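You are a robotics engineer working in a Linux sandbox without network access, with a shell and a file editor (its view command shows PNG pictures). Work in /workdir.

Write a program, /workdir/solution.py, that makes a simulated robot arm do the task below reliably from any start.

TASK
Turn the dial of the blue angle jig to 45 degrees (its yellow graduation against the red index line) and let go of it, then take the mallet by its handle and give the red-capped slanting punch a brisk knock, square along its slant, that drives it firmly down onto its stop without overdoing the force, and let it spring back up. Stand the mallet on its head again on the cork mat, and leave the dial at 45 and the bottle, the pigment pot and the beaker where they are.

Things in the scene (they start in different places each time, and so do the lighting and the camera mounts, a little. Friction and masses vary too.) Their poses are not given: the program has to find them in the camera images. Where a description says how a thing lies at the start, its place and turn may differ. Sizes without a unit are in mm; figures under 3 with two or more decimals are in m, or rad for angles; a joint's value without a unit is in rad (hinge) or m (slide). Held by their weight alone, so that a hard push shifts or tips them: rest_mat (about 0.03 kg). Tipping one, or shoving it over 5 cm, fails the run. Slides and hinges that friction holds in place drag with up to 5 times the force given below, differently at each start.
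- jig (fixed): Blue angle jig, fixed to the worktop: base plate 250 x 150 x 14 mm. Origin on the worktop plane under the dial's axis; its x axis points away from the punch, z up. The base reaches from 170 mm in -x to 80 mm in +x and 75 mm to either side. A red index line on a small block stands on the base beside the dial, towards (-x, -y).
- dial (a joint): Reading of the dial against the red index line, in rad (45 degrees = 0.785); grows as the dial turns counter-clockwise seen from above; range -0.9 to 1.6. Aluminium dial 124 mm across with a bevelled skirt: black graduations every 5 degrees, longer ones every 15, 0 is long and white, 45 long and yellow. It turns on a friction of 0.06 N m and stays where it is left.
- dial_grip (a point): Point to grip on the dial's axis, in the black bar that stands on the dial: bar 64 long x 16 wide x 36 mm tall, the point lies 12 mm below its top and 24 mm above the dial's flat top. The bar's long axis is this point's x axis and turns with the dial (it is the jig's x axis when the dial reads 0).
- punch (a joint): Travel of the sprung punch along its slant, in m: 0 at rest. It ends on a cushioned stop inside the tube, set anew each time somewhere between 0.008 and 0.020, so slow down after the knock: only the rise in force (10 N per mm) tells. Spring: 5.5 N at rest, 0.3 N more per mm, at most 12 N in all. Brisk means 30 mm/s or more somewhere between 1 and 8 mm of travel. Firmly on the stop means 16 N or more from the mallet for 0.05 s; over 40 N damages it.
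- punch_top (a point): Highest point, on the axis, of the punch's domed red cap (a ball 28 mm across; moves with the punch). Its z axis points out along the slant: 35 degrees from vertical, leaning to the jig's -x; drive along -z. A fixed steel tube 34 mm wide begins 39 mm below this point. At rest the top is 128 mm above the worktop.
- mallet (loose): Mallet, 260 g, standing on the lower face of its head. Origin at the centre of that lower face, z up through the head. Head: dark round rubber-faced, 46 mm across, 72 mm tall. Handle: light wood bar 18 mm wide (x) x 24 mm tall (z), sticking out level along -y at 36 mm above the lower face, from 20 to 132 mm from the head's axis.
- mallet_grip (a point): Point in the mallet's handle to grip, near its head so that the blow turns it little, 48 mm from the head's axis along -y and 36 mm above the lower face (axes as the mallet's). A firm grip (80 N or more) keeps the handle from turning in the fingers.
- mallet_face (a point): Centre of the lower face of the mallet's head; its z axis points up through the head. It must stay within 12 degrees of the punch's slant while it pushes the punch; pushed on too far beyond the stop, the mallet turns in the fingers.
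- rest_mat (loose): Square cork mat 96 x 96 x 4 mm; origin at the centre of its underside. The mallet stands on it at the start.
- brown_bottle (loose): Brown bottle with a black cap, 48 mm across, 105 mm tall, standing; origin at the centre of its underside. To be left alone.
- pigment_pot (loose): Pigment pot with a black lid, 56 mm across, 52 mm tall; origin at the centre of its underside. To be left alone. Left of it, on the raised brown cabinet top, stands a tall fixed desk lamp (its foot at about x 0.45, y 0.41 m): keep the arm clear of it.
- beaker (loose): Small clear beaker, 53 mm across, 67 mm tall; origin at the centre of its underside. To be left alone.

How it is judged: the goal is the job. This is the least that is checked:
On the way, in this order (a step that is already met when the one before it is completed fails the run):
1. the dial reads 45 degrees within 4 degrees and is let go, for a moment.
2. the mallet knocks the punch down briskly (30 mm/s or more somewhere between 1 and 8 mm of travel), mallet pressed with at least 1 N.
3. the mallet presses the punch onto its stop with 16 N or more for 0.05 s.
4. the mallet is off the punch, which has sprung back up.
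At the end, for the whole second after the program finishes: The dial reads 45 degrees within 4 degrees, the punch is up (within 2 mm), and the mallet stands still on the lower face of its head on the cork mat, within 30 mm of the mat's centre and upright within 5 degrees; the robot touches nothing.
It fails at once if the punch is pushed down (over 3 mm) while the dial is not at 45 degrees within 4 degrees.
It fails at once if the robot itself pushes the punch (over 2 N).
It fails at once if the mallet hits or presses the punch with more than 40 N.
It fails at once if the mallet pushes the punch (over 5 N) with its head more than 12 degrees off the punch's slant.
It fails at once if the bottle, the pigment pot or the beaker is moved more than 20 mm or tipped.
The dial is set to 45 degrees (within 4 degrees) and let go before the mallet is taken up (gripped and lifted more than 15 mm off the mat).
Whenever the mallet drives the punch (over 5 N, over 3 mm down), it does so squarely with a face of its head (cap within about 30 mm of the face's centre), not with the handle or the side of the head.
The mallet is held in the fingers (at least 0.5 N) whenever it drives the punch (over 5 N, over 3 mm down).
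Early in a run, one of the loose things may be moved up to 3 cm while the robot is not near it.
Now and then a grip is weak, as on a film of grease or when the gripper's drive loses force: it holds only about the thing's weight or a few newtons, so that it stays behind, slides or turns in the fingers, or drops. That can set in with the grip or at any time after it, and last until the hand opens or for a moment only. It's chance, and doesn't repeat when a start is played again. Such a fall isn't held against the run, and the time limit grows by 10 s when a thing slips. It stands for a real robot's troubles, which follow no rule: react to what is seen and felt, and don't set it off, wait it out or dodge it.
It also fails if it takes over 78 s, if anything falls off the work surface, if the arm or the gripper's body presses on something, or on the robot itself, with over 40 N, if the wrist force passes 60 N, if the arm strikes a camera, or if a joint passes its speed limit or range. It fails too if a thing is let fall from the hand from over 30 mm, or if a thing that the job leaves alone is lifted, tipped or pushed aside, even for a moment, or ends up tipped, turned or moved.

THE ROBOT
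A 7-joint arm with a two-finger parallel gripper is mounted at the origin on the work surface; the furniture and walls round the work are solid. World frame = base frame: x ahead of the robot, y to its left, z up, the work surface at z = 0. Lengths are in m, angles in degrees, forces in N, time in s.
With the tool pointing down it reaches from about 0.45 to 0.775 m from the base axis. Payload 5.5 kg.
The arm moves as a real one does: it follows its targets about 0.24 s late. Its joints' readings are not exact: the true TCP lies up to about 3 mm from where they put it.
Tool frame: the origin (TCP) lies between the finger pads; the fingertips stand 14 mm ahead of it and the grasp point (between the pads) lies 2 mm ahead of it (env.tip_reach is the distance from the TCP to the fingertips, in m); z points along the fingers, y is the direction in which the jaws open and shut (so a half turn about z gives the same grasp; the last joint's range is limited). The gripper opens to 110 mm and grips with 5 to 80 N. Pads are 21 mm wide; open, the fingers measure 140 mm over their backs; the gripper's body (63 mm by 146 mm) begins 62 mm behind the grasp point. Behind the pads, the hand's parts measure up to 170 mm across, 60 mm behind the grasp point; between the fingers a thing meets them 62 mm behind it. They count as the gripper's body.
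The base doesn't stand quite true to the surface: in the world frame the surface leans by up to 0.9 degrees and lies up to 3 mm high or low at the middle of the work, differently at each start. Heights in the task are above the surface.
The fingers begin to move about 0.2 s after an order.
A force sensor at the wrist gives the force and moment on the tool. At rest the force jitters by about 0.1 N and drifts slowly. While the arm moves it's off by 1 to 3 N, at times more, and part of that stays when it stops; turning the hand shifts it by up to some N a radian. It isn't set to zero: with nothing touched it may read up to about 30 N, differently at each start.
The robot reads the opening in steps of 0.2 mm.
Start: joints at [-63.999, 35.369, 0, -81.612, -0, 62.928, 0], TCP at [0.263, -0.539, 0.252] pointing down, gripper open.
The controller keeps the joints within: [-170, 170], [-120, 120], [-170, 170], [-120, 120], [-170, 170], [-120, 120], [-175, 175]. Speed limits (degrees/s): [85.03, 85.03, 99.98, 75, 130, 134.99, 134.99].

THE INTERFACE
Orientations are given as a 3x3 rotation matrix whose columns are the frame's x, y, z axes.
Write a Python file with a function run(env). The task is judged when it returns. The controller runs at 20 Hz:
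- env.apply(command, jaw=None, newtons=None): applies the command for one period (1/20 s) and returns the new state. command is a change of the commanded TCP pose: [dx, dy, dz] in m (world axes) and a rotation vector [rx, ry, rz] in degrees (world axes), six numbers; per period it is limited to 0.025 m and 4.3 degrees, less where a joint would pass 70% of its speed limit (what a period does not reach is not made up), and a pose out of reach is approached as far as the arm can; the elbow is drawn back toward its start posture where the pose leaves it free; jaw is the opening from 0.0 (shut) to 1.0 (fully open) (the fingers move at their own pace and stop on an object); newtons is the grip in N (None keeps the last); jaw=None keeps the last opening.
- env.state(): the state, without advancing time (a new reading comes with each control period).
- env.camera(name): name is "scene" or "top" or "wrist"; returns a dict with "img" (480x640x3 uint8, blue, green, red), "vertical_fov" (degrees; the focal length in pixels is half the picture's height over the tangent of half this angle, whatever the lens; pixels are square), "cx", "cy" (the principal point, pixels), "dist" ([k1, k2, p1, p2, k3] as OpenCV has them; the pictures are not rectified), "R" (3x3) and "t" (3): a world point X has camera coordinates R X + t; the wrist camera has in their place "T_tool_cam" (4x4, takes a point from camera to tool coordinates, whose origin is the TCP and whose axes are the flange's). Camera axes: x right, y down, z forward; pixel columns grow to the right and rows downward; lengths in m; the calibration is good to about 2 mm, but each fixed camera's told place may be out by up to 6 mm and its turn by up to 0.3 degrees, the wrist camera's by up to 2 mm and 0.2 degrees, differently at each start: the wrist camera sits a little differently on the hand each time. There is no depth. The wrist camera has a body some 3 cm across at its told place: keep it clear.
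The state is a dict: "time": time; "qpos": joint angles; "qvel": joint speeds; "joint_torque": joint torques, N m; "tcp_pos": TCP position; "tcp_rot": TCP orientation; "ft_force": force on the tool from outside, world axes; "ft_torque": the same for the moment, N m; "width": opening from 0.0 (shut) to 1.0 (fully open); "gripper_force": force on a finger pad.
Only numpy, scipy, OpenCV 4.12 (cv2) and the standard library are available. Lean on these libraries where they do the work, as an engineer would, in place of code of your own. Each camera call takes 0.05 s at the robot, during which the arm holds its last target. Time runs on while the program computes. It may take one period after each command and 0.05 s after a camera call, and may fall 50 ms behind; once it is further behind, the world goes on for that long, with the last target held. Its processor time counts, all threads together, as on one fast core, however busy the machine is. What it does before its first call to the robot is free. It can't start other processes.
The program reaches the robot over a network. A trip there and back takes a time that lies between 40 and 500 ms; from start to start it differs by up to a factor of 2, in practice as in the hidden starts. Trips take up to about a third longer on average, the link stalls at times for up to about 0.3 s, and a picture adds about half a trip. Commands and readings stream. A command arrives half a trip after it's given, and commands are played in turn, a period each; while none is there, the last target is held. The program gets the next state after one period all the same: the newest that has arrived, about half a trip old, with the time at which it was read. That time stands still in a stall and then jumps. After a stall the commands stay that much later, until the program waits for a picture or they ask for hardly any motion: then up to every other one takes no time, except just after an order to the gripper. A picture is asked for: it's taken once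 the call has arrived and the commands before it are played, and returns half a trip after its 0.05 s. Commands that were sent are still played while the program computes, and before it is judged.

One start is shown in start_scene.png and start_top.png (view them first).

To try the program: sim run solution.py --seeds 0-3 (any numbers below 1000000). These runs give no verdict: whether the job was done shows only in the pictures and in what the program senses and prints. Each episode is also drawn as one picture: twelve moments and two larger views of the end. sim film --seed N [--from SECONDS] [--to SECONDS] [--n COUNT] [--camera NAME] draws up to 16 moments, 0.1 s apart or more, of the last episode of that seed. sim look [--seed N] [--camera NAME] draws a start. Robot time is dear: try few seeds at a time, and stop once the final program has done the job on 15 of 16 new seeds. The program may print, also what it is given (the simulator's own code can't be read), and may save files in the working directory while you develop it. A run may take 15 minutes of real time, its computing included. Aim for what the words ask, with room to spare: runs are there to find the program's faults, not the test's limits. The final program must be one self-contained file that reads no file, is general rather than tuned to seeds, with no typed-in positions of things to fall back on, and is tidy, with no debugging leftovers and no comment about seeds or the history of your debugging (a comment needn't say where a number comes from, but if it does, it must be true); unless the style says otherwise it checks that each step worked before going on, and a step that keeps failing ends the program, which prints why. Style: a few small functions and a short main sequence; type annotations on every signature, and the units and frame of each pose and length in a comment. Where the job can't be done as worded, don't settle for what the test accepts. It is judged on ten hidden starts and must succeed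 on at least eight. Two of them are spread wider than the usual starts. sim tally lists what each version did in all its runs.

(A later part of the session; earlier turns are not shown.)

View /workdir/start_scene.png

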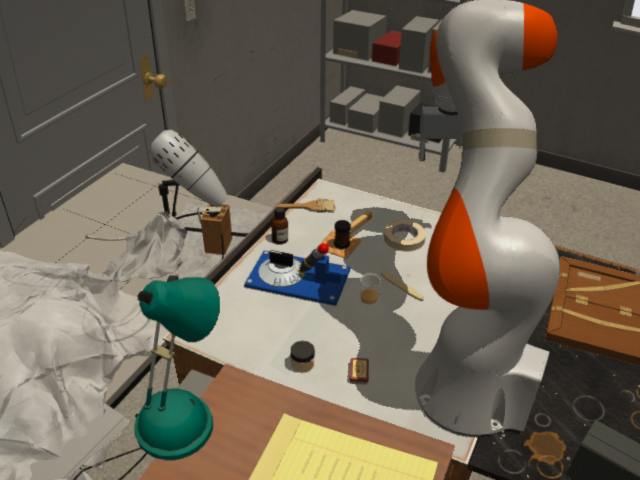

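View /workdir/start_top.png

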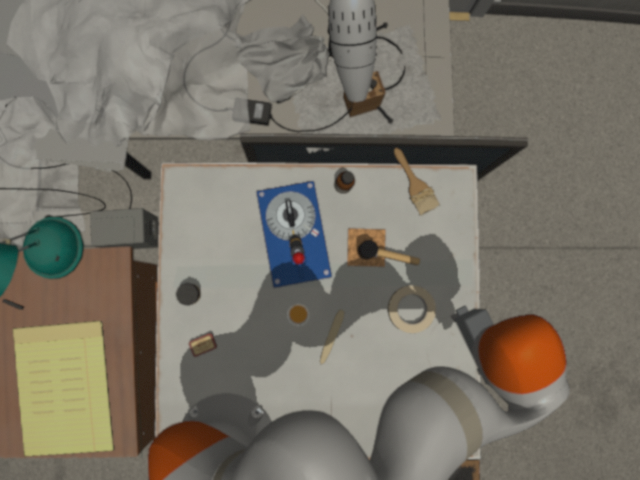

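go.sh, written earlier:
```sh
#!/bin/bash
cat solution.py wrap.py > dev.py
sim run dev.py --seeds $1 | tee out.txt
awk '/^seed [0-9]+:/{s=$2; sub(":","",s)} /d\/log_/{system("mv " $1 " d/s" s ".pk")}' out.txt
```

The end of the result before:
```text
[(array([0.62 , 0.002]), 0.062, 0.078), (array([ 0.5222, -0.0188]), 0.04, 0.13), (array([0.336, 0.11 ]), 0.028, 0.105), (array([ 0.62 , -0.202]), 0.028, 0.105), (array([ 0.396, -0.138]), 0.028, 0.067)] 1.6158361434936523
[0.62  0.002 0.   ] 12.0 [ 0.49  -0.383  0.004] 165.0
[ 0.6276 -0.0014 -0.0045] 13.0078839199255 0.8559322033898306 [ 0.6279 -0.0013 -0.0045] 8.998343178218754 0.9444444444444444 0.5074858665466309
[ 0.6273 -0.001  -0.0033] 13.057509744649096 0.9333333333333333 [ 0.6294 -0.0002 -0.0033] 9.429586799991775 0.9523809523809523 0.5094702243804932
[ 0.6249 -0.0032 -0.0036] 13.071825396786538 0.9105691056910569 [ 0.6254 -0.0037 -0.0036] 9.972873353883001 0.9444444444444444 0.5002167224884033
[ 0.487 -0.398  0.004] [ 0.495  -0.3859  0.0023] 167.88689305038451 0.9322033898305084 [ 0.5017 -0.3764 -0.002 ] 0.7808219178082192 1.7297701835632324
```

```bash
cd /workdir; OMP_NUM_THREADS=1 python3 -m cProfile -s tottime t1.py | head -30
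```

```bash
cd /workdir; ./go.sh 2
```

```text
[(array([0.62 , 0.002]), 0.062, 0.078), (array([ 0.5222, -0.0188]), 0.04, 0.13), (array([0.336, 0.11 ]), 0.028, 0.105), (array([ 0.62 , -0.202]), 0.028, 0.105), (array([ 0.396, -0.138]), 0.028, 0.067)] 1.5859663486480713
[0.62  0.002 0.   ] 12.0 [ 0.49  -0.383  0.004] 165.0
[ 0.6276 -0.0014 -0.0045] 13.0078839199255 0.8559322033898306 [ 0.6279 -0.0013 -0.0045] 8.998343178218754 0.9444444444444444 0.5178167819976807
[ 0.6273 -0.001  -0.0033] 13.057509744649096 0.9333333333333333 [ 0.6294 -0.0002 -0.0033] 9.429586799991775 0.9523809523809523 0.5319309234619141
[ 0.6249 -0.0032 -0.0036] 13.071825396786538 0.9105691056910569 [ 0.6254 -0.0037 -0.0036] 9.972873353883001 0.9444444444444444 0.5288383960723877
[ 0.487 -0.398  0.004] [ 0.495  -0.3859  0.0023] 167.88689305038451 0.9322033898305084 [ 0.5017 -0.3764 -0.002 ] 0.7808219178082192 1.7740230560302734
         721812 function calls (704696 primitive calls) in 5.567 seconds

   Ordered by: internal time

   ncalls  tottime  percall  cumtime  percall filename:lineno(function)
     1455    4.332    0.003    4.332    0.003 {matchTemplate}
      820    0.153    0.000    0.153    0.000 {projectPoints}
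       13    0.072    0.006    4.505    0.347 solution.py:147(search)
      505    0.048    0.000    0.048    0.000 {built-in method marshal.loads}
     5350    0.044    0.000    0.044    0.000 {method 'reduce' of 'numpy.ufunc' objects}
    91/88    0.041    0.000    0.045    0.001 {built-in method _imp.create_dynamic}
      858    0.034    0.000    0.048    0.000 solution.py:34(pose)
     1455    0.028    0.000    4.377    0.003 solution.py:160(mean)
       37    0.017    0.000    0.032    0.001 solution.py:176(outline)
    91/71    0.016    0.000    0.058    0.001 {built-in method _imp.exec_dynamic}
      775    0.016    0.000    0.055    0.000 solution.py:215(moved)
      749    0.015    0.000    0.020    0.000 _index_tricks_impl.py:344(__getitem__)
        5    0.014    0.003    0.027    0.005 solution.py:111(__init__)
     1644    0.013    0.000    0.014    0.000 solution.py:47(place)
     1001    0.011    0.000    0.011    0.000 {method 'read' of '_io.BufferedReader' objects}
    48108    0.011    0.000    0.012    0.000 {built-in method builtins.isinstance}
     1002    0.011    0.000    0.011    0.000 {built-in method _io.open_code}
  697/112    0.010    0.000    0.028    0.000 _parser.py:511(_parse)
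  710/672    0.010    0.000    0.034    0.000 {built-in method builtins.__build_class__}
```

```text
seed 2: ran (53.65 s, 3.92 s of it while the program computed)
  peaks (forces smoothed over 0.04 s; joint_speed as a share of its limit): {'wrist_N': 21.66, 'joint_speed': 0.64}
  printed:
    d/log_17750375988.pk
    jig [ 0.6151 -0.0552 -0.0024] -11.606589962216155 0.9666666666666667 0.95 [-0.0015 -0.0003 -0.    ] -13.960761611197682
    jig [ 0.6145 -0.0554 -0.0024] -11.698591583985747 0.8583333333333333 0.95 [-0.0015 -0.0013 -0.    ] 44.96800052363221
    mallet [ 0.4533 -0.2742 -0.0012] -137.0217618856567 0.8280254777070064 [ 0.4555 -0.2775 -0.0036] 0.8777777777777778
    lean 0.03 24 15.025
    contact 0.002147433428388951 4.709145178814043 30.6333
    pressed 0.020855940962674225 23.296194246767755 38.1
    mallet [ 0.4564 -0.278  -0.0012] -137.0344275485611 0.8301886792452831 [ 0.4562 -0.2778 -0.0036] 0.8461538461538461
seed 2 drawn, picture: /workdir/pics/film_2_2.png
1 run
```

```bash
cd /workdir; cat > show.py <<'E'
import sys,pickle,cv2,numpy as np
import matplotlib; matplotlib.use('Agg')
E
python3 show.py; cat > show.py <<'E'
import sys,pickle,cv2,numpy as np
log,pics=pickle.load(open(f'd/s{sys.argv[1]}.pk','rb'))
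ims=[]
for n,c,s in pics:
    im=c['img'].copy(); cv2.putText(im,f"{n} {s['time']:.1f}",(5,25),0,.8,(0,255,255),2); ims.append(cv2.resize(im,(480,360),interpolation=cv2.INTER_AREA))
while len(ims)%4: ims.append(ims[0]*0)
cv2.imwrite('m.png',np.vstack([np.hstack(ims[i:i+4]) for i in range(0,len(ims),4)]))
E
cat > tr.py <<'E'
import sys,pickle,numpy as np
np.set_printoptions(precision=2,suppress=True,linewidth=170)
log,pics=pickle.load(open(f'd/s{sys.argv[1]}.pk','rb'))
a,b,k=float(sys.argv[2]),float(sys.argv[3]),int(sys.argv[4])
for c,j,n,s,w in log[::k]:
    if a<=s['time']<=b: print(f"{s['time']:.2f} c{np.linalg.norm(c[:3])*1e3:.1f}",(s['tcp_pos']*1e3).round(1),s['ft_force'].round(1),(s['tcp_rot'].T@s['ft_torque']),f"w{s['width']*110:.1f} g{s['gripper_force']:.0f}",'/'.join(w[:2]))
E
python3 show.py 2; python3 tr.py 2 5 11.5 2; python3 tr.py 2 17 24 3;  python3 tr.py 2 27.5 39.5 2
```

View /workdir/m.png

View /workdir/pics/film_2_2.png

```text
5.00 c1.5 [594.1 -49.5 162.3] [ -1.4  -4.1 -16.3] [0.17 0.01 0.01] w42.1 g0 glide/move
5.11 c6.6 [603.4 -51.9 146.2] [  0.8  -5.1 -15.9] [ 0.16 -0.02  0.03] w42.1 g0 glide/move
5.19 c9.3 [608.5 -53.3 137. ] [  0.9  -3.6 -15.1] [ 0.16 -0.03  0.03] w41.9 g0 glide/move
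5.31 c8.4 [612.5 -54.4 127.1] [ -0.3  -2.6 -14.2] [ 0.16 -0.    0.02] w41.9 g0 glide/move
5.39 c4.3 [613.9 -54.8 118.5] [ -0.7  -1.5 -12.5] [0.16 0.01 0.02] w41.9 g0 glide/move
5.51 c0.0 [614.8 -55.  102.4] [ -2.4  -3.1 -12.7] [0.16 0.01 0.02] w41.9 g0 settle/move
5.60 c0.0 [615.1 -55.1  88.9] [ -0.7  -1.6 -12.7] [0.17 0.01 0.02] w41.9 g0 settle/move
5.70 c0.0 [615.1 -55.1  77.5] [  0.2  -3.1 -14.1] [0.17 0.03 0.02] w41.9 g0 settle/move
5.80 c0.0 [615.  -55.1  71.1] [  0.   -3.2 -13.7] [0.15 0.02 0.02] w41.9 g0 settle/move
5.90 c0.0 [615.  -55.2  68.1] [ -0.1  -3.7 -13. ] [0.16 0.02 0.01] w41.9 g0 settle/move
6.01 c0.0 [615.1 -55.1  66.6] [ -0.5  -3.2 -12.9] [0.17 0.01 0.02] w41.9 g0 settle/move
6.11 c0.0 [615.1 -55.2  66. ] [ -0.4  -3.1 -12.8] [0.17 0.03 0.03] w41.9 g0 jaws/turn_dial
6.21 c0.0 [615.1 -55.2  65.8] [ -0.3  -3.1 -12.8] [0.17 0.02 0.01] w41.9 g0 jaws/turn_dial
6.30 c0.0 [615.1 -55.2  65.7] [ -0.   -3.2 -12.9] [0.17 0.02 0.02] w41.9 g0 jaws/turn_dial
6.41 c0.0 [615.1 -55.2  65.7] [ -0.2  -3.3 -12.8] [0.17 0.02 0.02] w39.0 g0 jaws/turn_dial
6.51 c0.0 [614.9 -55.6  65.6] [-3.  -5.7 -9.5] [ 0.26  0.38 -0.01] w16.1 g10 jaws/turn_dial
6.61 c0.0 [614.8 -55.5  65.6] [ -3.3  -7.9 -10.7] [ 1.    0.17 -0.02] w16.1 g10 jaws/turn_dial
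6.70 c0.0 [614.9 -55.5  65.6] [ -3.3  -7.9 -10.4] [ 0.99  0.18 -0.01] w16.1 g10 jaws/turn_dial
6.80 c0.0 [614.9 -55.5  65.6] [ -3.3  -7.8 -10.6] [ 0.98  0.19 -0.01] w16.1 g10 force/turn_dial
6.91 c0.0 [614.9 -55.6  65.6] [ -3.4  -7.8 -10.4] [ 0.99  0.19 -0.03] w16.1 g10 force/turn_dial
7.01 c0.0 [614.8 -55.5  65.6] [ -3.3  -7.7 -10.5] [ 0.99  0.18 -0.01] w16.1 g10 glide/turn_dial
7.11 c0.0 [614.9 -55.5  65.6] [ -3.5  -7.8 -10.4] [ 0.82  0.23 -0.04] w15.9 g22 glide/turn_dial
7.21 c0.0 [614.9 -55.5  65.6] [ -3.5  -7.8 -10.4] [0.82 0.2  0.02] w15.9 g22 glide/turn_dial
7.31 c0.0 [614.9 -55.5  65.6] [ -3.9  -8.  -10.1] [0.87 0.14 0.24] w15.9 g22 glide/turn_dial
7.41 c0.0 [614.9 -55.5  65.6] [-4.3 -8.5 -9.8] [0.9  0.22 0.24] w15.9 g22 glide/turn_dial
7.50 c0.0 [614.8 -55.5  65.6] [-3.4 -7.8 -9. ] [0.87 0.21 0.25] w15.9 g22 glide/turn_dial
7.61 c0.0 [614.9 -55.5  65.6] [-3.2 -8.3 -5.5] [0.81 0.21 0.26] w15.9 g22 glide/turn_dial
7.71 c0.0 [614.9 -55.5  65.6] [-3.7 -8.2 -6.4] [0.74 0.22 0.25] w15.9 g22 glide/turn_dial
7.79 c0.0 [614.9 -55.5  65.6] [-4.3 -7.  -4.7] [0.71 0.25 0.24] w15.9 g22 glide/turn_dial
7.90 c0.0 [615.  -55.5  65.7] [-5.1 -8.7 -3.5] [0.62 0.28 0.23] w15.9 g22 glide/turn_dial
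8.00 c0.0 [615.  -55.5  65.7] [-3.5 -6.8 -3.1] [0.52 0.31 0.22] w15.9 g22 glide/turn_dial
8.11 c0.0 [615.  -55.5  65.7] [-1.9 -6.7 -2.6] [0.42 0.38 0.21] w15.9 g22 settle/turn_dial
8.20 c0.0 [615.  -55.5  65.8] [-3.6 -7.  -4.7] [0.34 0.43 0.19] w15.9 g22 settle/turn_dial
8.31 c0.0 [615.  -55.5  65.7] [-3.8 -5.7 -6.5] [0.27 0.46 0.18] w15.9 g22 settle/turn_dial
8.41 c0.0 [615.  -55.4  65.7] [-3.  -6.2 -6.8] [0.29 0.38 0.19] w15.9 g22 settle/turn_dial
8.51 c0.0 [615.  -55.4  65.7] [-3.2 -6.3 -7.5] [0.27 0.38 0.18] w15.9 g22 settle/turn_dial
8.61 c0.0 [615.  -55.4  65.7] [-3.2 -6.4 -7.7] [0.26 0.39 0.19] w15.9 g22 settle/turn_dial
8.69 c0.0 [615.  -55.4  65.7] [-3.3 -6.3 -7.6] [0.26 0.41 0.19] w15.9 g22 jaws/turn_dial
8.80 c0.0 [615.  -55.4  65.7] [-3.3 -6.2 -7.5] [0.26 0.42 0.19] w15.9 g20 jaws/turn_dial
8.89 c0.0 [615.  -55.4  65.7] [-3.4 -6.1 -7.6] [0.25 0.42 0.19] w15.9 g20 jaws/turn_dial
9.01 c0.0 [615.  -55.2  65.6] [ -0.6  -2.9 -12.7] [ 0.18 -0.01 -0.03] w31.7 g0 jaws/turn_dial
9.10 c0.0 [615.  -55.2  65.6] [ -0.4  -3.1 -12.8] [ 0.18 -0.01 -0.03] w40.5 g0 jaws/turn_dial
9.21 c0.0 [615.  -55.2  65.6] [ -0.4  -3.1 -12.8] [ 0.18  0.   -0.02] w41.9 g0 jaws/turn_dial
9.30 c0.0 [615.  -55.2  65.6] [ -0.4  -3.1 -12.9] [ 0.18 -0.01 -0.03] w41.9 g0 jaws/turn_dial
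9.41 c1.5 [615.  -55.2  65.6] [ -0.5  -3.1 -12.7] [ 0.18  0.   -0.02] w41.9 g0 glide/turn_dial
9.50 c7.2 [615.  -55.2  65.6] [ -0.3  -3.  -12.8] [ 0.18  0.   -0.02] w41.9 g0 glide/turn_dial
9.61 c10.9 [614.9 -55.2  65.8] [ -0.4  -3.3 -13.4] [ 0.18 -0.   -0.03] w41.9 g0 glide/turn_dial
9.62 c11.6 [615.  -55.1  65.9] [ -0.5  -3.2 -13.7] [ 0.18 -0.   -0.03] w41.9 g0 glide/turn_dial
9.81 c9.3 [614.9 -55.2  77.4] [ -0.1  -4.  -14.3] [ 0.18 -0.01 -0.03] w41.9 g0 glide/turn_dial
9.90 c4.5 [615.2 -55.3  87.8] [ -0.4  -3.7 -13.7] [ 0.18 -0.01 -0.02] w41.9 g0 glide/turn_dial
10.01 c0.6 [615.2 -55.3 103.4] [ -1.7  -2.1 -12.1] [ 0.17 -0.01 -0.02] w41.9 g0 glide/move
10.10 c2.7 [615.4 -55.3 119.5] [  0.4  -4.  -12.8] [ 0.17 -0.01 -0.03] w41.9 g0 glide/move
10.21 c4.5 [615.5 -55.3 136.6] [ -0.8  -3.5 -11.3] [ 0.19 -0.01 -0.03] w41.9 g0 glide/move
10.31 c5.6 [615.2 -55.2 146.7] [  0.5  -3.6 -12.4] [ 0.2  -0.02 -0.03] w41.9 g0 glide/move
10.40 c6.0 [613.8 -54.9 152.4] [ -0.6  -3.2 -12.9] [ 0.21 -0.03 -0.03] w41.9 g0 glide/move
10.50 c5.6 [610.3 -54.3 157.7] [ -0.1  -3.  -12.3] [ 0.2  -0.02 -0.03] w41.9 g0 glide/move
10.61 c4.5 [604.3 -53.  163.9] [  0.7  -3.7 -13.9] [ 0.19 -0.03 -0.03] w41.9 g0 glide/move
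10.71 c2.7 [597.1 -51.5 170.5] [  0.9  -1.1 -12.8] [ 0.19 -0.01 -0.02] w41.9 g0 glide/move
10.79 c0.6 [590.5 -50.1 176.5] [ -0.4  -3.9 -12.8] [ 0.17 -0.   -0.01] w41.9 g0 glide/move
10.91 c0.0 [581.4 -48.2 184.4] [ -0.7  -3.6 -11.3] [0.15 0.02 0.  ] w41.9 g0 settle/move
10.99 c0.0 [575.9 -47.  189.2] [ -0.3  -3.  -12.4] [0.15 0.04 0.02] w41.9 g0 settle/move
11.11 c0.0 [570.5 -45.9 193.9] [ -2.6  -2.6 -11.8] [0.16 0.05 0.02] w41.9 g0 settle/move
11.21 c0.0 [568.2 -45.5 196. ] [ -0.3  -3.4 -11.9] [0.17 0.04 0.01] w41.9 g0 settle/move
11.31 c0.0 [567.  -45.3 196.9] [ -0.7  -3.3 -12.4] [0.17 0.03 0.01] w41.9 g0 settle/move
11.41 c0.0 [566.5 -45.3 197.3] [ -0.3  -3.3 -12.4] [0.16 0.03 0.01] w41.9 g0 settle/move
17.00 c0.0 [ 424.8 -300.7  117.9] [ -0.5  -5.5 -15. ] [ 0.19 -0.45  0.09] w46.1 g0 settle/move
17.15 c0.0 [ 421.8 -303.6  109.4] [ -1.9  -3.8 -13.7] [ 0.19 -0.46  0.1 ] w46.1 g0 settle/move
17.30 c0.0 [ 420.8 -304.6  106.2] [ -0.7  -3.5 -12.8] [ 0.19 -0.47  0.1 ] w46.1 g0 settle/move
17.44 c0.0 [ 420.6 -305.   105.3] [ -0.8  -3.5 -13.4] [ 0.19 -0.46  0.11] w46.1 g0 settle/move
17.60 c0.0 [ 420.5 -305.1  105. ] [ -0.4  -3.6 -12.8] [ 0.19 -0.46  0.11] w46.1 g0 settle/move
17.75 c0.0 [ 420.5 -305.1  104.9] [ -0.7  -3.5 -13.1] [ 0.19 -0.46  0.1 ] w46.1 g0 settle/move
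17.90 c0.0 [ 420.4 -305.1  104.9] [ -0.7  -3.4 -12.9] [ 0.19 -0.47  0.1 ] w46.1 g0 settle/move
18.04 c0.0 [ 420.5 -305.1  104.9] [ -0.7  -3.6 -12.9] [ 0.18 -0.45  0.11] w46.1 g0 settle/move
18.20 c0.0 [ 420.5 -305.1  104.9] [ -0.6  -3.5 -12.8] [ 0.18 -0.46  0.11] w46.1 g0 settle/move
18.35 c0.0 [ 420.5 -305.1  104.9] [ -0.4  -3.5 -12.9] [ 0.19 -0.46  0.1 ] w46.1 g0 settle/move
18.48 c0.0 [ 420.5 -305.1  104.9] [ -0.5  -3.4 -12.9] [ 0.19 -0.46  0.1 ] w46.1 g0 settle/move
18.65 c0.0 [ 420.5 -305.1  104.9] [ -0.5  -3.3 -12.8] [ 0.17 -0.46  0.11] w46.1 g0 settle/move
18.80 c0.0 [ 420.4 -305.1  104.9] [ -0.5  -3.5 -12.8] [ 0.19 -0.46  0.1 ] w46.1 g0 settle/move
18.95 c0.0 [ 420.5 -305.1  104.9] [ -0.5  -3.3 -12.8] [ 0.18 -0.47  0.1 ] w46.1 g0 settle/move
18.97 c0.0 [ 420.5 -305.1  104.9] [ -0.5  -3.3 -12.9] [ 0.18 -0.46  0.11] w46.1 g0 settle/move
19.25 c0.0 [ 420.5 -305.1  104.9] [ -0.6  -3.4 -12.8] [ 0.19 -0.46  0.11] w46.1 g0 settle/move
19.40 c0.9 [ 420.5 -305.1  104.9] [ -0.5  -3.4 -12.7] [ 0.18 -0.46  0.11] w46.1 g0 glide/move
19.55 c2.3 [ 420.5 -305.   104.9] [ -0.6  -3.4 -12.8] [ 0.18 -0.46  0.1 ] w46.1 g0 glide/move
19.69 c0.0 [ 420.5 -305.1  104.9] [ -0.5  -3.5 -12.8] [ 0.18 -0.46  0.1 ] w46.1 g0 settle/move
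19.84 c0.0 [ 420.  -305.5  103.2] [ -0.5  -3.9 -12.3] [ 0.18 -0.45  0.1 ] w46.1 g0 settle/move
20.00 c0.0 [ 418.5 -306.7   99.1] [ -1.2  -4.5 -13. ] [ 0.18 -0.52  0.1 ] w46.1 g0 settle/move
20.15 c0.0 [ 417.9 -307.3   97.4] [ -0.6  -3.6 -13.3] [ 0.17 -0.53  0.11] w46.1 g0 settle/move
20.30 c6.6 [ 417.7 -307.4   96.9] [ -0.7  -3.6 -12.9] [ 0.18 -0.52  0.12] w46.1 g0 glide/move
20.45 c9.3 [ 417.7 -307.4   96.7] [ -0.7  -3.5 -12.9] [ 0.18 -0.52  0.11] w46.1 g0 glide/move
20.60 c4.3 [ 417.7 -307.5   94.9] [ -0.3  -2.8 -11.7] [ 0.18 -0.49  0.11] w46.1 g0 glide/move
20.75 c0.0 [ 417.8 -307.7   82.7] [ -0.1  -2.2 -11. ] [ 0.18 -0.48  0.11] w46.1 g0 settle/move
20.89 c0.0 [ 417.8 -307.8   63.1] [ -0.7  -4.7 -13.6] [ 0.18 -0.54  0.1 ] w46.1 g0 settle/move
21.04 c0.0 [ 417.7 -307.6   46.5] [ -0.7  -2.3 -12.7] [ 0.18 -0.55  0.11] w46.1 g0 settle/move
21.20 c0.0 [ 417.6 -307.5   39.5] [ -1.3  -3.3 -13.1] [ 0.17 -0.52  0.11] w46.1 g0 settle/move
21.34 c0.0 [ 417.6 -307.5   37.5] [ -0.6  -3.4 -12.9] [ 0.18 -0.53  0.11] w46.1 g0 settle/move
21.48 c0.0 [ 417.7 -307.5   36.9] [ -0.6  -3.4 -12.8] [ 0.18 -0.53  0.12] w46.1 g0 force/pick_up
21.64 c0.0 [ 417.6 -307.5   36.7] [ -0.5  -3.5 -12.8] [ 0.17 -0.53  0.12] w46.1 g0 jaws/pick_up
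21.80 c0.0 [ 417.6 -307.5   36.7] [ -0.6  -3.6 -12.8] [ 0.17 -0.52  0.11] w46.1 g0 jaws/pick_up
21.95 c0.0 [ 417.6 -307.5   36.6] [ -0.5  -3.5 -12.8] [ 0.18 -0.52  0.11] w46.1 g0 jaws/pick_up
22.10 c0.0 [ 417.6 -307.4   36.7] [ -0.6  -3.6 -12.8] [ 0.18 -0.52  0.11] w20.1 g0 jaws/pick_up
22.25 c0.0 [ 417.7 -307.5   36.7] [ -0.2  -3.5 -12.7] [ 0.17 -0.47  0.14] w17.7 g80 jaws/pick_up
22.40 c0.0 [ 417.7 -307.5   36.7] [ -0.3  -3.6 -12.8] [ 0.16 -0.46  0.14] w17.7 g80 force/pick_up
22.92 c1.5 [ 417.7 -307.5   36.7] [ -0.3  -3.5 -12.5] [ 0.16 -0.47  0.14] w17.7 g80 glide/move
23.07 c6.7 [ 417.7 -307.5   36.7] [  0.   -3.1 -14.2] [ 0.14 -0.52  0.14] w17.7 g80 glide/move
23.22 c1.5 [ 417.5 -307.4   40. ] [  0.2  -3.4 -16.5] [ 0.17 -0.86  0.11] w17.7 g80 glide/move
23.37 c0.0 [ 417.7 -307.5   51.5] [ -0.3  -2.8 -14.3] [ 0.18 -0.79  0.11] w17.7 g80 settle/move
23.52 c0.0 [ 417.7 -307.6   61.2] [ -1.   -3.5 -14.4] [ 0.17 -0.79  0.11] w17.7 g80 settle/move
23.66 c0.0 [ 417.6 -307.5   64.8] [ -0.3  -3.4 -15.3] [ 0.19 -0.81  0.11] w17.7 g80 settle/move
23.82 c0.0 [ 417.6 -307.5   66.1] [ -0.7  -3.7 -15.1] [ 0.19 -0.81  0.11] w17.7 g80 force/pick_up
23.97 c0.0 [ 417.6 -307.5   66.5] [ -0.8  -3.6 -15.4] [ 0.18 -0.82  0.11] w17.7 g80 force/pick_up
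27.59 c6.2 [482.8 -32.8 224.7] [ -1.   -3.3 -15.4] [ 0.12  0.3  -0.02] w17.7 g80 glide/move
27.68 c1.4 [484.  -30.6 224.1] [ -0.8  -2.8 -14.6] [ 0.14  0.32 -0.03] w17.7 g80 glide/move
27.79 c0.0 [487.8 -30.1 219.4] [ -0.5  -3.6 -14.4] [ 0.15  0.32 -0.03] w17.7 g80 settle/move
27.89 c0.0 [493.3 -30.7 211.8] [ -0.6  -3.1 -14.4] [ 0.15  0.28 -0.02] w17.7 g80 settle/move
27.98 c0.0 [497.9 -31.4 205.1] [  0.5  -3.  -16.1] [ 0.15  0.24 -0.03] w17.7 g80 settle/move
28.09 c0.0 [502.  -32.1 198.9] [ -0.3  -3.2 -15.8] [ 0.16  0.26 -0.03] w17.7 g80 settle/move
28.18 c0.0 [503.6 -32.4 196.5] [ -0.4  -3.3 -15.5] [ 0.16  0.28 -0.03] w17.7 g80 settle/move
28.28 c0.0 [504.5 -32.6 195.3] [ -0.5  -3.4 -15.1] [ 0.15  0.28 -0.03] w17.7 g80 settle/move
28.70 c0.0 [505.1 -32.7 194.3] [ -0.3  -3.3 -15.2] [ 0.14  0.28 -0.03] w17.7 g80 force/knock
28.81 c0.0 [505.1 -32.7 194.3] [ -0.1  -3.2 -15.2] [ 0.15  0.28 -0.02] w17.7 g80 force/knock
28.91 c0.5 [505.1 -32.7 194.3] [ -0.4  -3.1 -15.1] [ 0.16  0.27 -0.03] w17.7 g80 knock/main
29.00 c0.5 [505.1 -32.8 194.3] [ -0.3  -3.3 -15.2] [ 0.15  0.28 -0.02] w17.7 g80 knock/main
29.11 c0.5 [505.2 -32.7 194.2] [ -0.2  -3.3 -15.2] [ 0.15  0.28 -0.03] w17.7 g80 knock/main
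29.21 c0.5 [505.4 -32.8 193.8] [ -0.5  -3.6 -14.9] [ 0.15  0.28 -0.03] w17.7 g80 knock/main
29.31 c0.5 [505.9 -32.9 193.2] [ -0.5  -3.2 -15.3] [ 0.16  0.28 -0.03] w17.7 g80 knock/main
29.40 c0.5 [506.3 -33.  192.5] [ -0.3  -3.2 -15.1] [ 0.15  0.28 -0.03] w17.7 g80 knock/main
29.51 c0.5 [506.9 -33.1 191.7] [ -0.3  -3.  -14.9] [ 0.15  0.29 -0.03] w17.7 g80 knock/main
29.60 c0.5 [507.4 -33.1 191. ] [ -0.5  -3.4 -15.1] [ 0.15  0.29 -0.03] w17.7 g80 knock/main
29.71 c0.5 [508.  -33.3 190.1] [ -0.8  -3.  -14.9] [ 0.16  0.28 -0.04] w17.7 g80 knock/main
29.80 c0.5 [508.5 -33.4 189.4] [ -0.7  -3.3 -15.3] [ 0.15  0.28 -0.03] w17.7 g80 knock/main
29.91 c0.5 [509.1 -33.5 188.5] [ -0.8  -3.3 -15.6] [ 0.15  0.29 -0.03] w17.7 g80 knock/main
29.99 c0.5 [509.5 -33.6 187.8] [ -0.6  -3.8 -15.3] [ 0.15  0.29 -0.04] w17.7 g80 knock/main
30.10 c0.5 [510.1 -33.8 187. ] [ -0.5  -3.4 -15.6] [ 0.16  0.28 -0.04] w17.7 g80 knock/main
30.20 c0.5 [510.7 -33.9 186.2] [ -0.6  -3.  -15.3] [ 0.16  0.29 -0.03] w17.7 g80 knock/main
30.31 c0.5 [511.3 -34.  185.3] [ -0.3  -3.4 -15.3] [ 0.16  0.29 -0.02] w17.7 g80 knock/main
30.41 c0.5 [511.8 -34.1 184.5] [ -0.5  -3.  -15.2] [ 0.15  0.28 -0.02] w17.7 g80 knock/main
30.51 c0.4 [512.4 -34.2 183.7] [ -0.6  -3.1 -15.3] [ 0.16  0.28 -0.03] w17.7 g80 knock/main
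30.59 c0.5 [512.8 -34.3 183. ] [ -0.3  -3.1 -15.5] [ 0.15  0.28 -0.03] w17.7 g80 knock/main
30.63 c1.3 [513.1 -34.3 182.7] [ -2.6  -2.8 -11.1] [ 0.15  0.6  -0.03] w17.7 g80 glide/move
30.63 c4.2 [513.1 -34.3 182.7] [ -2.6  -2.8 -11.1] [ 0.15  0.6  -0.03] w17.7 g80 glide/move
30.91 c1.3 [514.4 -34.6 180.8] [ -2.5  -2.8 -10.4] [ 0.1   0.71 -0.02] w17.7 g80 glide/move
31.00 c0.0 [514.6 -34.6 180.5] [ -2.5  -2.5 -10. ] [ 0.1   0.73 -0.02] w17.7 g80 settle/move
31.11 c0.0 [514.7 -34.7 180.3] [ -2.   -2.7 -10.9] [ 0.09  0.68 -0.02] w17.7 g80 settle/move
31.20 c0.0 [513.9 -34.6 181.4] [ -1.1  -3.1 -12. ] [ 0.13  0.61 -0.03] w17.7 g80 settle/move
31.30 c0.0 [511.7 -34.1 184.6] [  0.1  -3.7 -15.3] [ 0.15  0.3  -0.03] w17.7 g80 settle/move
31.41 c0.0 [509.6 -33.7 187.9] [ -0.9  -3.5 -14.4] [ 0.16  0.3  -0.02] w17.7 g80 settle/move
31.51 c0.0 [508.5 -33.4 189.5] [ -0.4  -3.  -15. ] [ 0.17  0.3  -0.03] w17.7 g80 settle/move
31.60 c0.0 [507.9 -33.3 190.2] [ -0.4  -3.3 -15.5] [ 0.16  0.3  -0.02] w17.7 g80 settle/move
31.71 c0.0 [507.7 -33.2 190.6] [ -0.4  -3.1 -15.2] [ 0.16  0.28 -0.03] w17.7 g80 force/knock
31.80 c0.0 [507.6 -33.2 190.7] [ -0.3  -3.2 -15.3] [ 0.15  0.28 -0.03] w17.7 g80 force/knock
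31.90 c6.0 [507.5 -33.2 190.8] [ -0.4  -3.  -15.4] [ 0.16  0.29 -0.02] w17.7 g80 knock/main
32.01 c0.0 [507.5 -33.2 190.8] [ -0.4  -2.9 -15.3] [ 0.16  0.29 -0.03] w17.7 g80 force/knock
32.11 c0.0 [507.4 -33.2 190.8] [ -0.3  -3.1 -15.4] [ 0.16  0.29 -0.04] w17.7 g80 force/knock
32.20 c0.0 [507.7 -33.2 190.5] [ -1.3  -2.4 -14.6] [ 0.16  0.32 -0.03] w17.7 g80 force/knock
32.30 c0.0 [510.1 -33.7 187.1] [ -0.3  -2.4 -14.4] [ 0.15  0.3  -0.03] w17.7 g80 force/knock
32.41 c0.0 [513.7 -34.5 181.9] [ -1.3  -2.7 -10.1] [ 0.11  0.52 -0.03] w17.7 g80 force/knock
32.48 c0.0 [515.2 -34.8 179.7] [-1.9 -2.5 -9.6] [ 0.09  0.57 -0.02] w17.7 g80 force/knock
32.60 c0.0 [516.7 -35.  177.6] [-2.2 -2.4 -8.7] [ 0.03  0.63 -0.01] w17.7 g80 knock/main
32.70 c0.3 [517.2 -35.1 176.8] [-2.6 -2.1 -8.4] [-0.    0.67 -0.02] w17.7 g80 knock/main
32.80 c0.3 [517.4 -35.2 176.5] [-2.5 -2.  -8.2] [-0.01  0.69 -0.  ] w17.7 g80 knock/main
32.90 c0.2 [517.5 -35.2 176.3] [-2.7 -1.8 -8.5] [-0.01  0.7  -0.01] w17.7 g80 knock/main
33.01 c0.0 [517.6 -35.2 176.3] [-2.5 -2.1 -8.3] [-0.01  0.72 -0.01] w17.7 g80 knock/main
33.11 c0.1 [517.7 -35.2 176.1] [-2.8 -1.7 -8.1] [-0.02  0.74 -0.01] w17.7 g80 knock/main
33.20 c0.2 [517.9 -35.3 175.8] [-2.6 -1.9 -8.3] [-0.02  0.73 -0.01] w17.7 g80 knock/main
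33.30 c0.2 [518.1 -35.4 175.5] [-2.7 -1.8 -8.1] [-0.04  0.74 -0.01] w17.7 g80 knock/main
33.40 c0.2 [518.3 -35.4 175.2] [-2.9 -1.8 -7.9] [-0.04  0.75 -0.01] w17.7 g80 knock/main
33.49 c0.1 [518.4 -35.4 175. ] [-2.8 -1.8 -7.8] [-0.05  0.76 -0.01] w17.7 g80 knock/main
33.59 c0.1 [518.6 -35.4 174.8] [-3.1 -1.6 -8. ] [-0.04  0.77 -0.01] w17.7 g80 knock/main
33.71 c0.1 [518.8 -35.5 174.6] [-3.  -1.9 -7.6] [-0.06  0.78 -0.01] w17.7 g80 knock/main
33.80 c0.2 [518.9 -35.5 174.3] [-2.9 -1.6 -7.5] [-0.06  0.8  -0.  ] w17.7 g80 knock/main
33.91 c0.2 [519.1 -35.5 174. ] [-3.2 -1.9 -7.6] [-0.06  0.81  0.  ] w17.7 g80 knock/main
34.00 c0.1 [519.3 -35.6 173.9] [-3.1 -1.8 -7.6] [-0.07  0.82 -0.  ] w17.7 g80 knock/main
34.10 c0.1 [519.4 -35.6 173.6] [-2.8 -1.4 -7.4] [-0.07  0.82 -0.  ] w17.7 g80 knock/main
34.20 c0.1 [519.5 -35.6 173.4] [-2.9 -1.6 -7.4] [-0.08  0.83  0.  ] w17.7 g80 knock/main
34.31 c0.1 [519.7 -35.7 173.1] [-2.9 -1.5 -7.4] [-0.07  0.84  0.01] w17.7 g80 knock/main
34.40 c0.1 [519.9 -35.7 172.9] [-3.1 -1.3 -7.2] [-0.09  0.85  0.01] w17.7 g80 knock/main
34.47 c0.2 [520.  -35.7 172.8] [-2.9 -1.4 -7.3] [-0.09  0.85 -0.  ] w17.7 g80 knock/main
34.61 c0.0 [520.2 -35.8 172.5] [-3.3 -1.3 -7.3] [-0.1   0.87  0.01] w17.7 g80 knock/main
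34.71 c0.2 [520.3 -35.8 172.2] [-3.3 -1.5 -7.2] [-0.1   0.87  0.  ] w17.7 g80 knock/main
34.81 c0.1 [520.5 -35.8 172. ] [-3.2 -1.5 -6.9] [-0.11  0.88  0.01] w17.7 g80 knock/main
34.91 c0.1 [520.6 -35.9 171.8] [-3.4 -1.4 -7.1] [-0.13  0.88 -0.  ] w17.7 g80 knock/main
35.00 c0.1 [520.8 -35.8 171.6] [-3.7 -1.3 -6.7] [-0.12  0.9   0.  ] w17.7 g80 knock/main
35.11 c0.2 [520.9 -35.9 171.4] [-3.4 -1.3 -7.1] [-0.12  0.9   0.01] w17.7 g80 knock/main
35.21 c0.1 [521.1 -35.9 171.1] [-3.4 -1.2 -6.9] [-0.14  0.93  0.01] w17.7 g80 knock/main
35.30 c0.1 [521.2 -36.  170.9] [-3.6 -1.2 -6.8] [-0.13  0.91  0.01] w17.7 g80 knock/main
35.41 c0.2 [521.4 -36.  170.7] [-3.5 -1.  -6.6] [-0.15  0.93  0.01] w17.7 g80 knock/main
35.51 c0.1 [521.5 -36.  170.5] [-3.6 -1.1 -6.6] [-0.15  0.94  0.01] w17.7 g80 knock/main
35.59 c0.1 [521.7 -36.1 170.3] [-3.7 -1.2 -6.5] [-0.16  0.94  0.  ] w17.7 g80 knock/main
35.71 c0.2 [521.8 -36.1 170.1] [-3.4 -1.  -6.6] [-0.16  0.96  0.01] w17.7 g80 knock/main
35.80 c0.1 [522.  -36.1 169.8] [-3.3 -1.  -6.3] [-0.16  0.96  0.01] w17.7 g80 knock/main
35.90 c0.1 [522.1 -36.1 169.6] [-3.4 -0.9 -6.4] [-0.17  0.96  0.02] w17.7 g80 knock/main
36.01 c0.1 [522.3 -36.2 169.4] [-3.3 -0.9 -6.2] [-0.17  0.98  0.02] w17.7 g80 knock/main
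36.10 c0.1 [522.4 -36.2 169.2] [-3.5 -0.7 -6.3] [-0.17  0.99  0.01] w17.7 g80 knock/main
36.20 c0.1 [522.5 -36.2 169. ] [-3.6 -0.8 -6. ] [-0.18  0.99 -0.  ] w17.7 g80 knock/main
36.31 c0.1 [522.7 -36.2 168.8] [-3.8 -0.7 -6. ] [-0.19  1.    0.01] w17.7 g80 knock/main
36.40 c0.1 [522.8 -36.3 168.6] [-3.9 -0.8 -6.2] [-0.19  1.   -0.  ] w17.7 g80 knock/main
36.51 c0.1 [523.  -36.3 168.4] [-4.  -0.8 -5.8] [-0.2   1.01  0.01] w17.7 g80 knock/main
36.61 c0.1 [523.1 -36.3 168.2] [-3.8 -0.8 -5.9] [-0.2   1.02  0.02] w17.7 g80 knock/main
36.71 c0.1 [523.2 -36.3 168. ] [-4.  -0.8 -5.7] [-0.2   1.03  0.02] w17.7 g80 knock/main
36.81 c0.1 [523.4 -36.4 167.8] [-3.8 -0.6 -5.6] [-0.21  1.04  0.02] w17.7 g80 knock/main
36.90 c0.1 [523.5 -36.4 167.6] [-4.  -0.7 -5.7] [-0.22  1.04  0.01] w17.7 g80 knock/main
37.00 c0.1 [523.6 -36.4 167.4] [-3.8 -0.4 -5.6] [-0.23  1.05  0.02] w17.7 g80 knock/main
37.09 c0.1 [523.8 -36.5 167.2] [-3.7 -0.7 -5.4] [-0.22  1.05  0.02] w17.7 g80 knock/main
37.21 c0.2 [523.9 -36.5 167. ] [-4.1 -0.7 -5.6] [-0.23  1.06  0.02] w17.7 g80 knock/main
37.31 c0.1 [524.1 -36.5 166.8] [-3.8 -0.4 -5.3] [-0.25  1.07  0.02] w17.7 g80 knock/main
37.40 c0.1 [524.2 -36.5 166.6] [-4.1 -0.2 -5.3] [-0.24  1.07  0.02] w17.7 g80 knock/main
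37.50 c0.0 [524.3 -36.6 166.4] [-4.4 -0.4 -4. ] [-0.24  1.17  0.02] w17.7 g80 knock/main
37.59 c0.0 [524.5 -36.6 166.2] [-5.4 -0.4 -1.1] [-0.24  1.35  0.02] w17.7 g80 knock/main
37.59 c0.0 [524.5 -36.6 166.2] [-5.4 -0.4 -1.1] [-0.24  1.35  0.02] w17.7 g80 knock/main
37.81 c0.0 [524.8 -36.6 165.8] [-7.6  0.3  4.8] [-0.24  1.81  0.03] w17.7 g80 knock/main
37.90 c0.0 [524.9 -36.7 165.7] [-8.1  0.2  6.6] [-0.23  1.9   0.02] w17.7 g80 knock/main
38.00 c0.0 [524.9 -36.6 165.7] [-8.5  0.3  6.9] [-0.23  1.96  0.02] w17.7 g80 knock/main
38.10 c0.0 [524.9 -36.7 165.7] [-8.6  0.3  7. ] [-0.24  1.98  0.03] w17.7 g80 knock/main
38.20 c3.6 [524.9 -36.7 165.7] [-8.6  0.4  7.1] [-0.23  2.    0.02] w17.7 g80 glide/move
38.31 c6.7 [524.9 -36.7 165.7] [-8.6  0.3  7.1] [-0.23  1.99  0.02] w17.7 g80 glide/move
38.39 c6.7 [524.8 -36.6 165.8] [-6.5  0.   1.5] [-0.24  1.68  0.02] w17.7 g80 glide/move
38.51 c3.6 [522.8 -36.3 168.4] [-3.  -1.  -8.8] [-0.17  0.94  0.01] w17.7 g80 glide/move
38.61 c0.0 [518.5 -35.4 174.7] [ -2.6  -1.4 -10.6] [ 0.01  0.95 -0.  ] w17.7 g80 settle/move
38.71 c0.0 [512.8 -34.3 183.2] [ -2.2  -3.2 -15.7] [ 0.17  0.37 -0.03] w17.7 g80 settle/move
38.80 c0.0 [508.2 -33.3 190.2] [ -1.1  -2.1 -16. ] [ 0.16  0.32 -0.02] w17.7 g80 settle/move
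38.91 c0.0 [504.8 -32.6 195.2] [ -0.9  -3.1 -14.8] [ 0.15  0.32 -0.04] w17.7 g80 settle/move
39.01 c0.0 [503.2 -32.3 197.3] [ -0.6  -2.9 -15. ] [ 0.16  0.3  -0.03] w17.7 g80 settle/move
39.11 c0.0 [502.4 -32.2 198.3] [ -0.3  -3.2 -15.6] [ 0.16  0.3  -0.04] w17.7 g80 settle/move
39.47 c1.2 [501.9 -32.  199. ] [ -0.4  -3.2 -15.6] [ 0.16  0.29 -0.03] w17.7 g80 glide/main
Traceback (most recent call last):
  File "/workdir/show.py", line 2, in <module>
    import matplotlib; matplotlib.use('Agg')
    ^^^^^^^^^^^^^^^^^
ModuleNotFoundError: No module named 'matplotlib'
```

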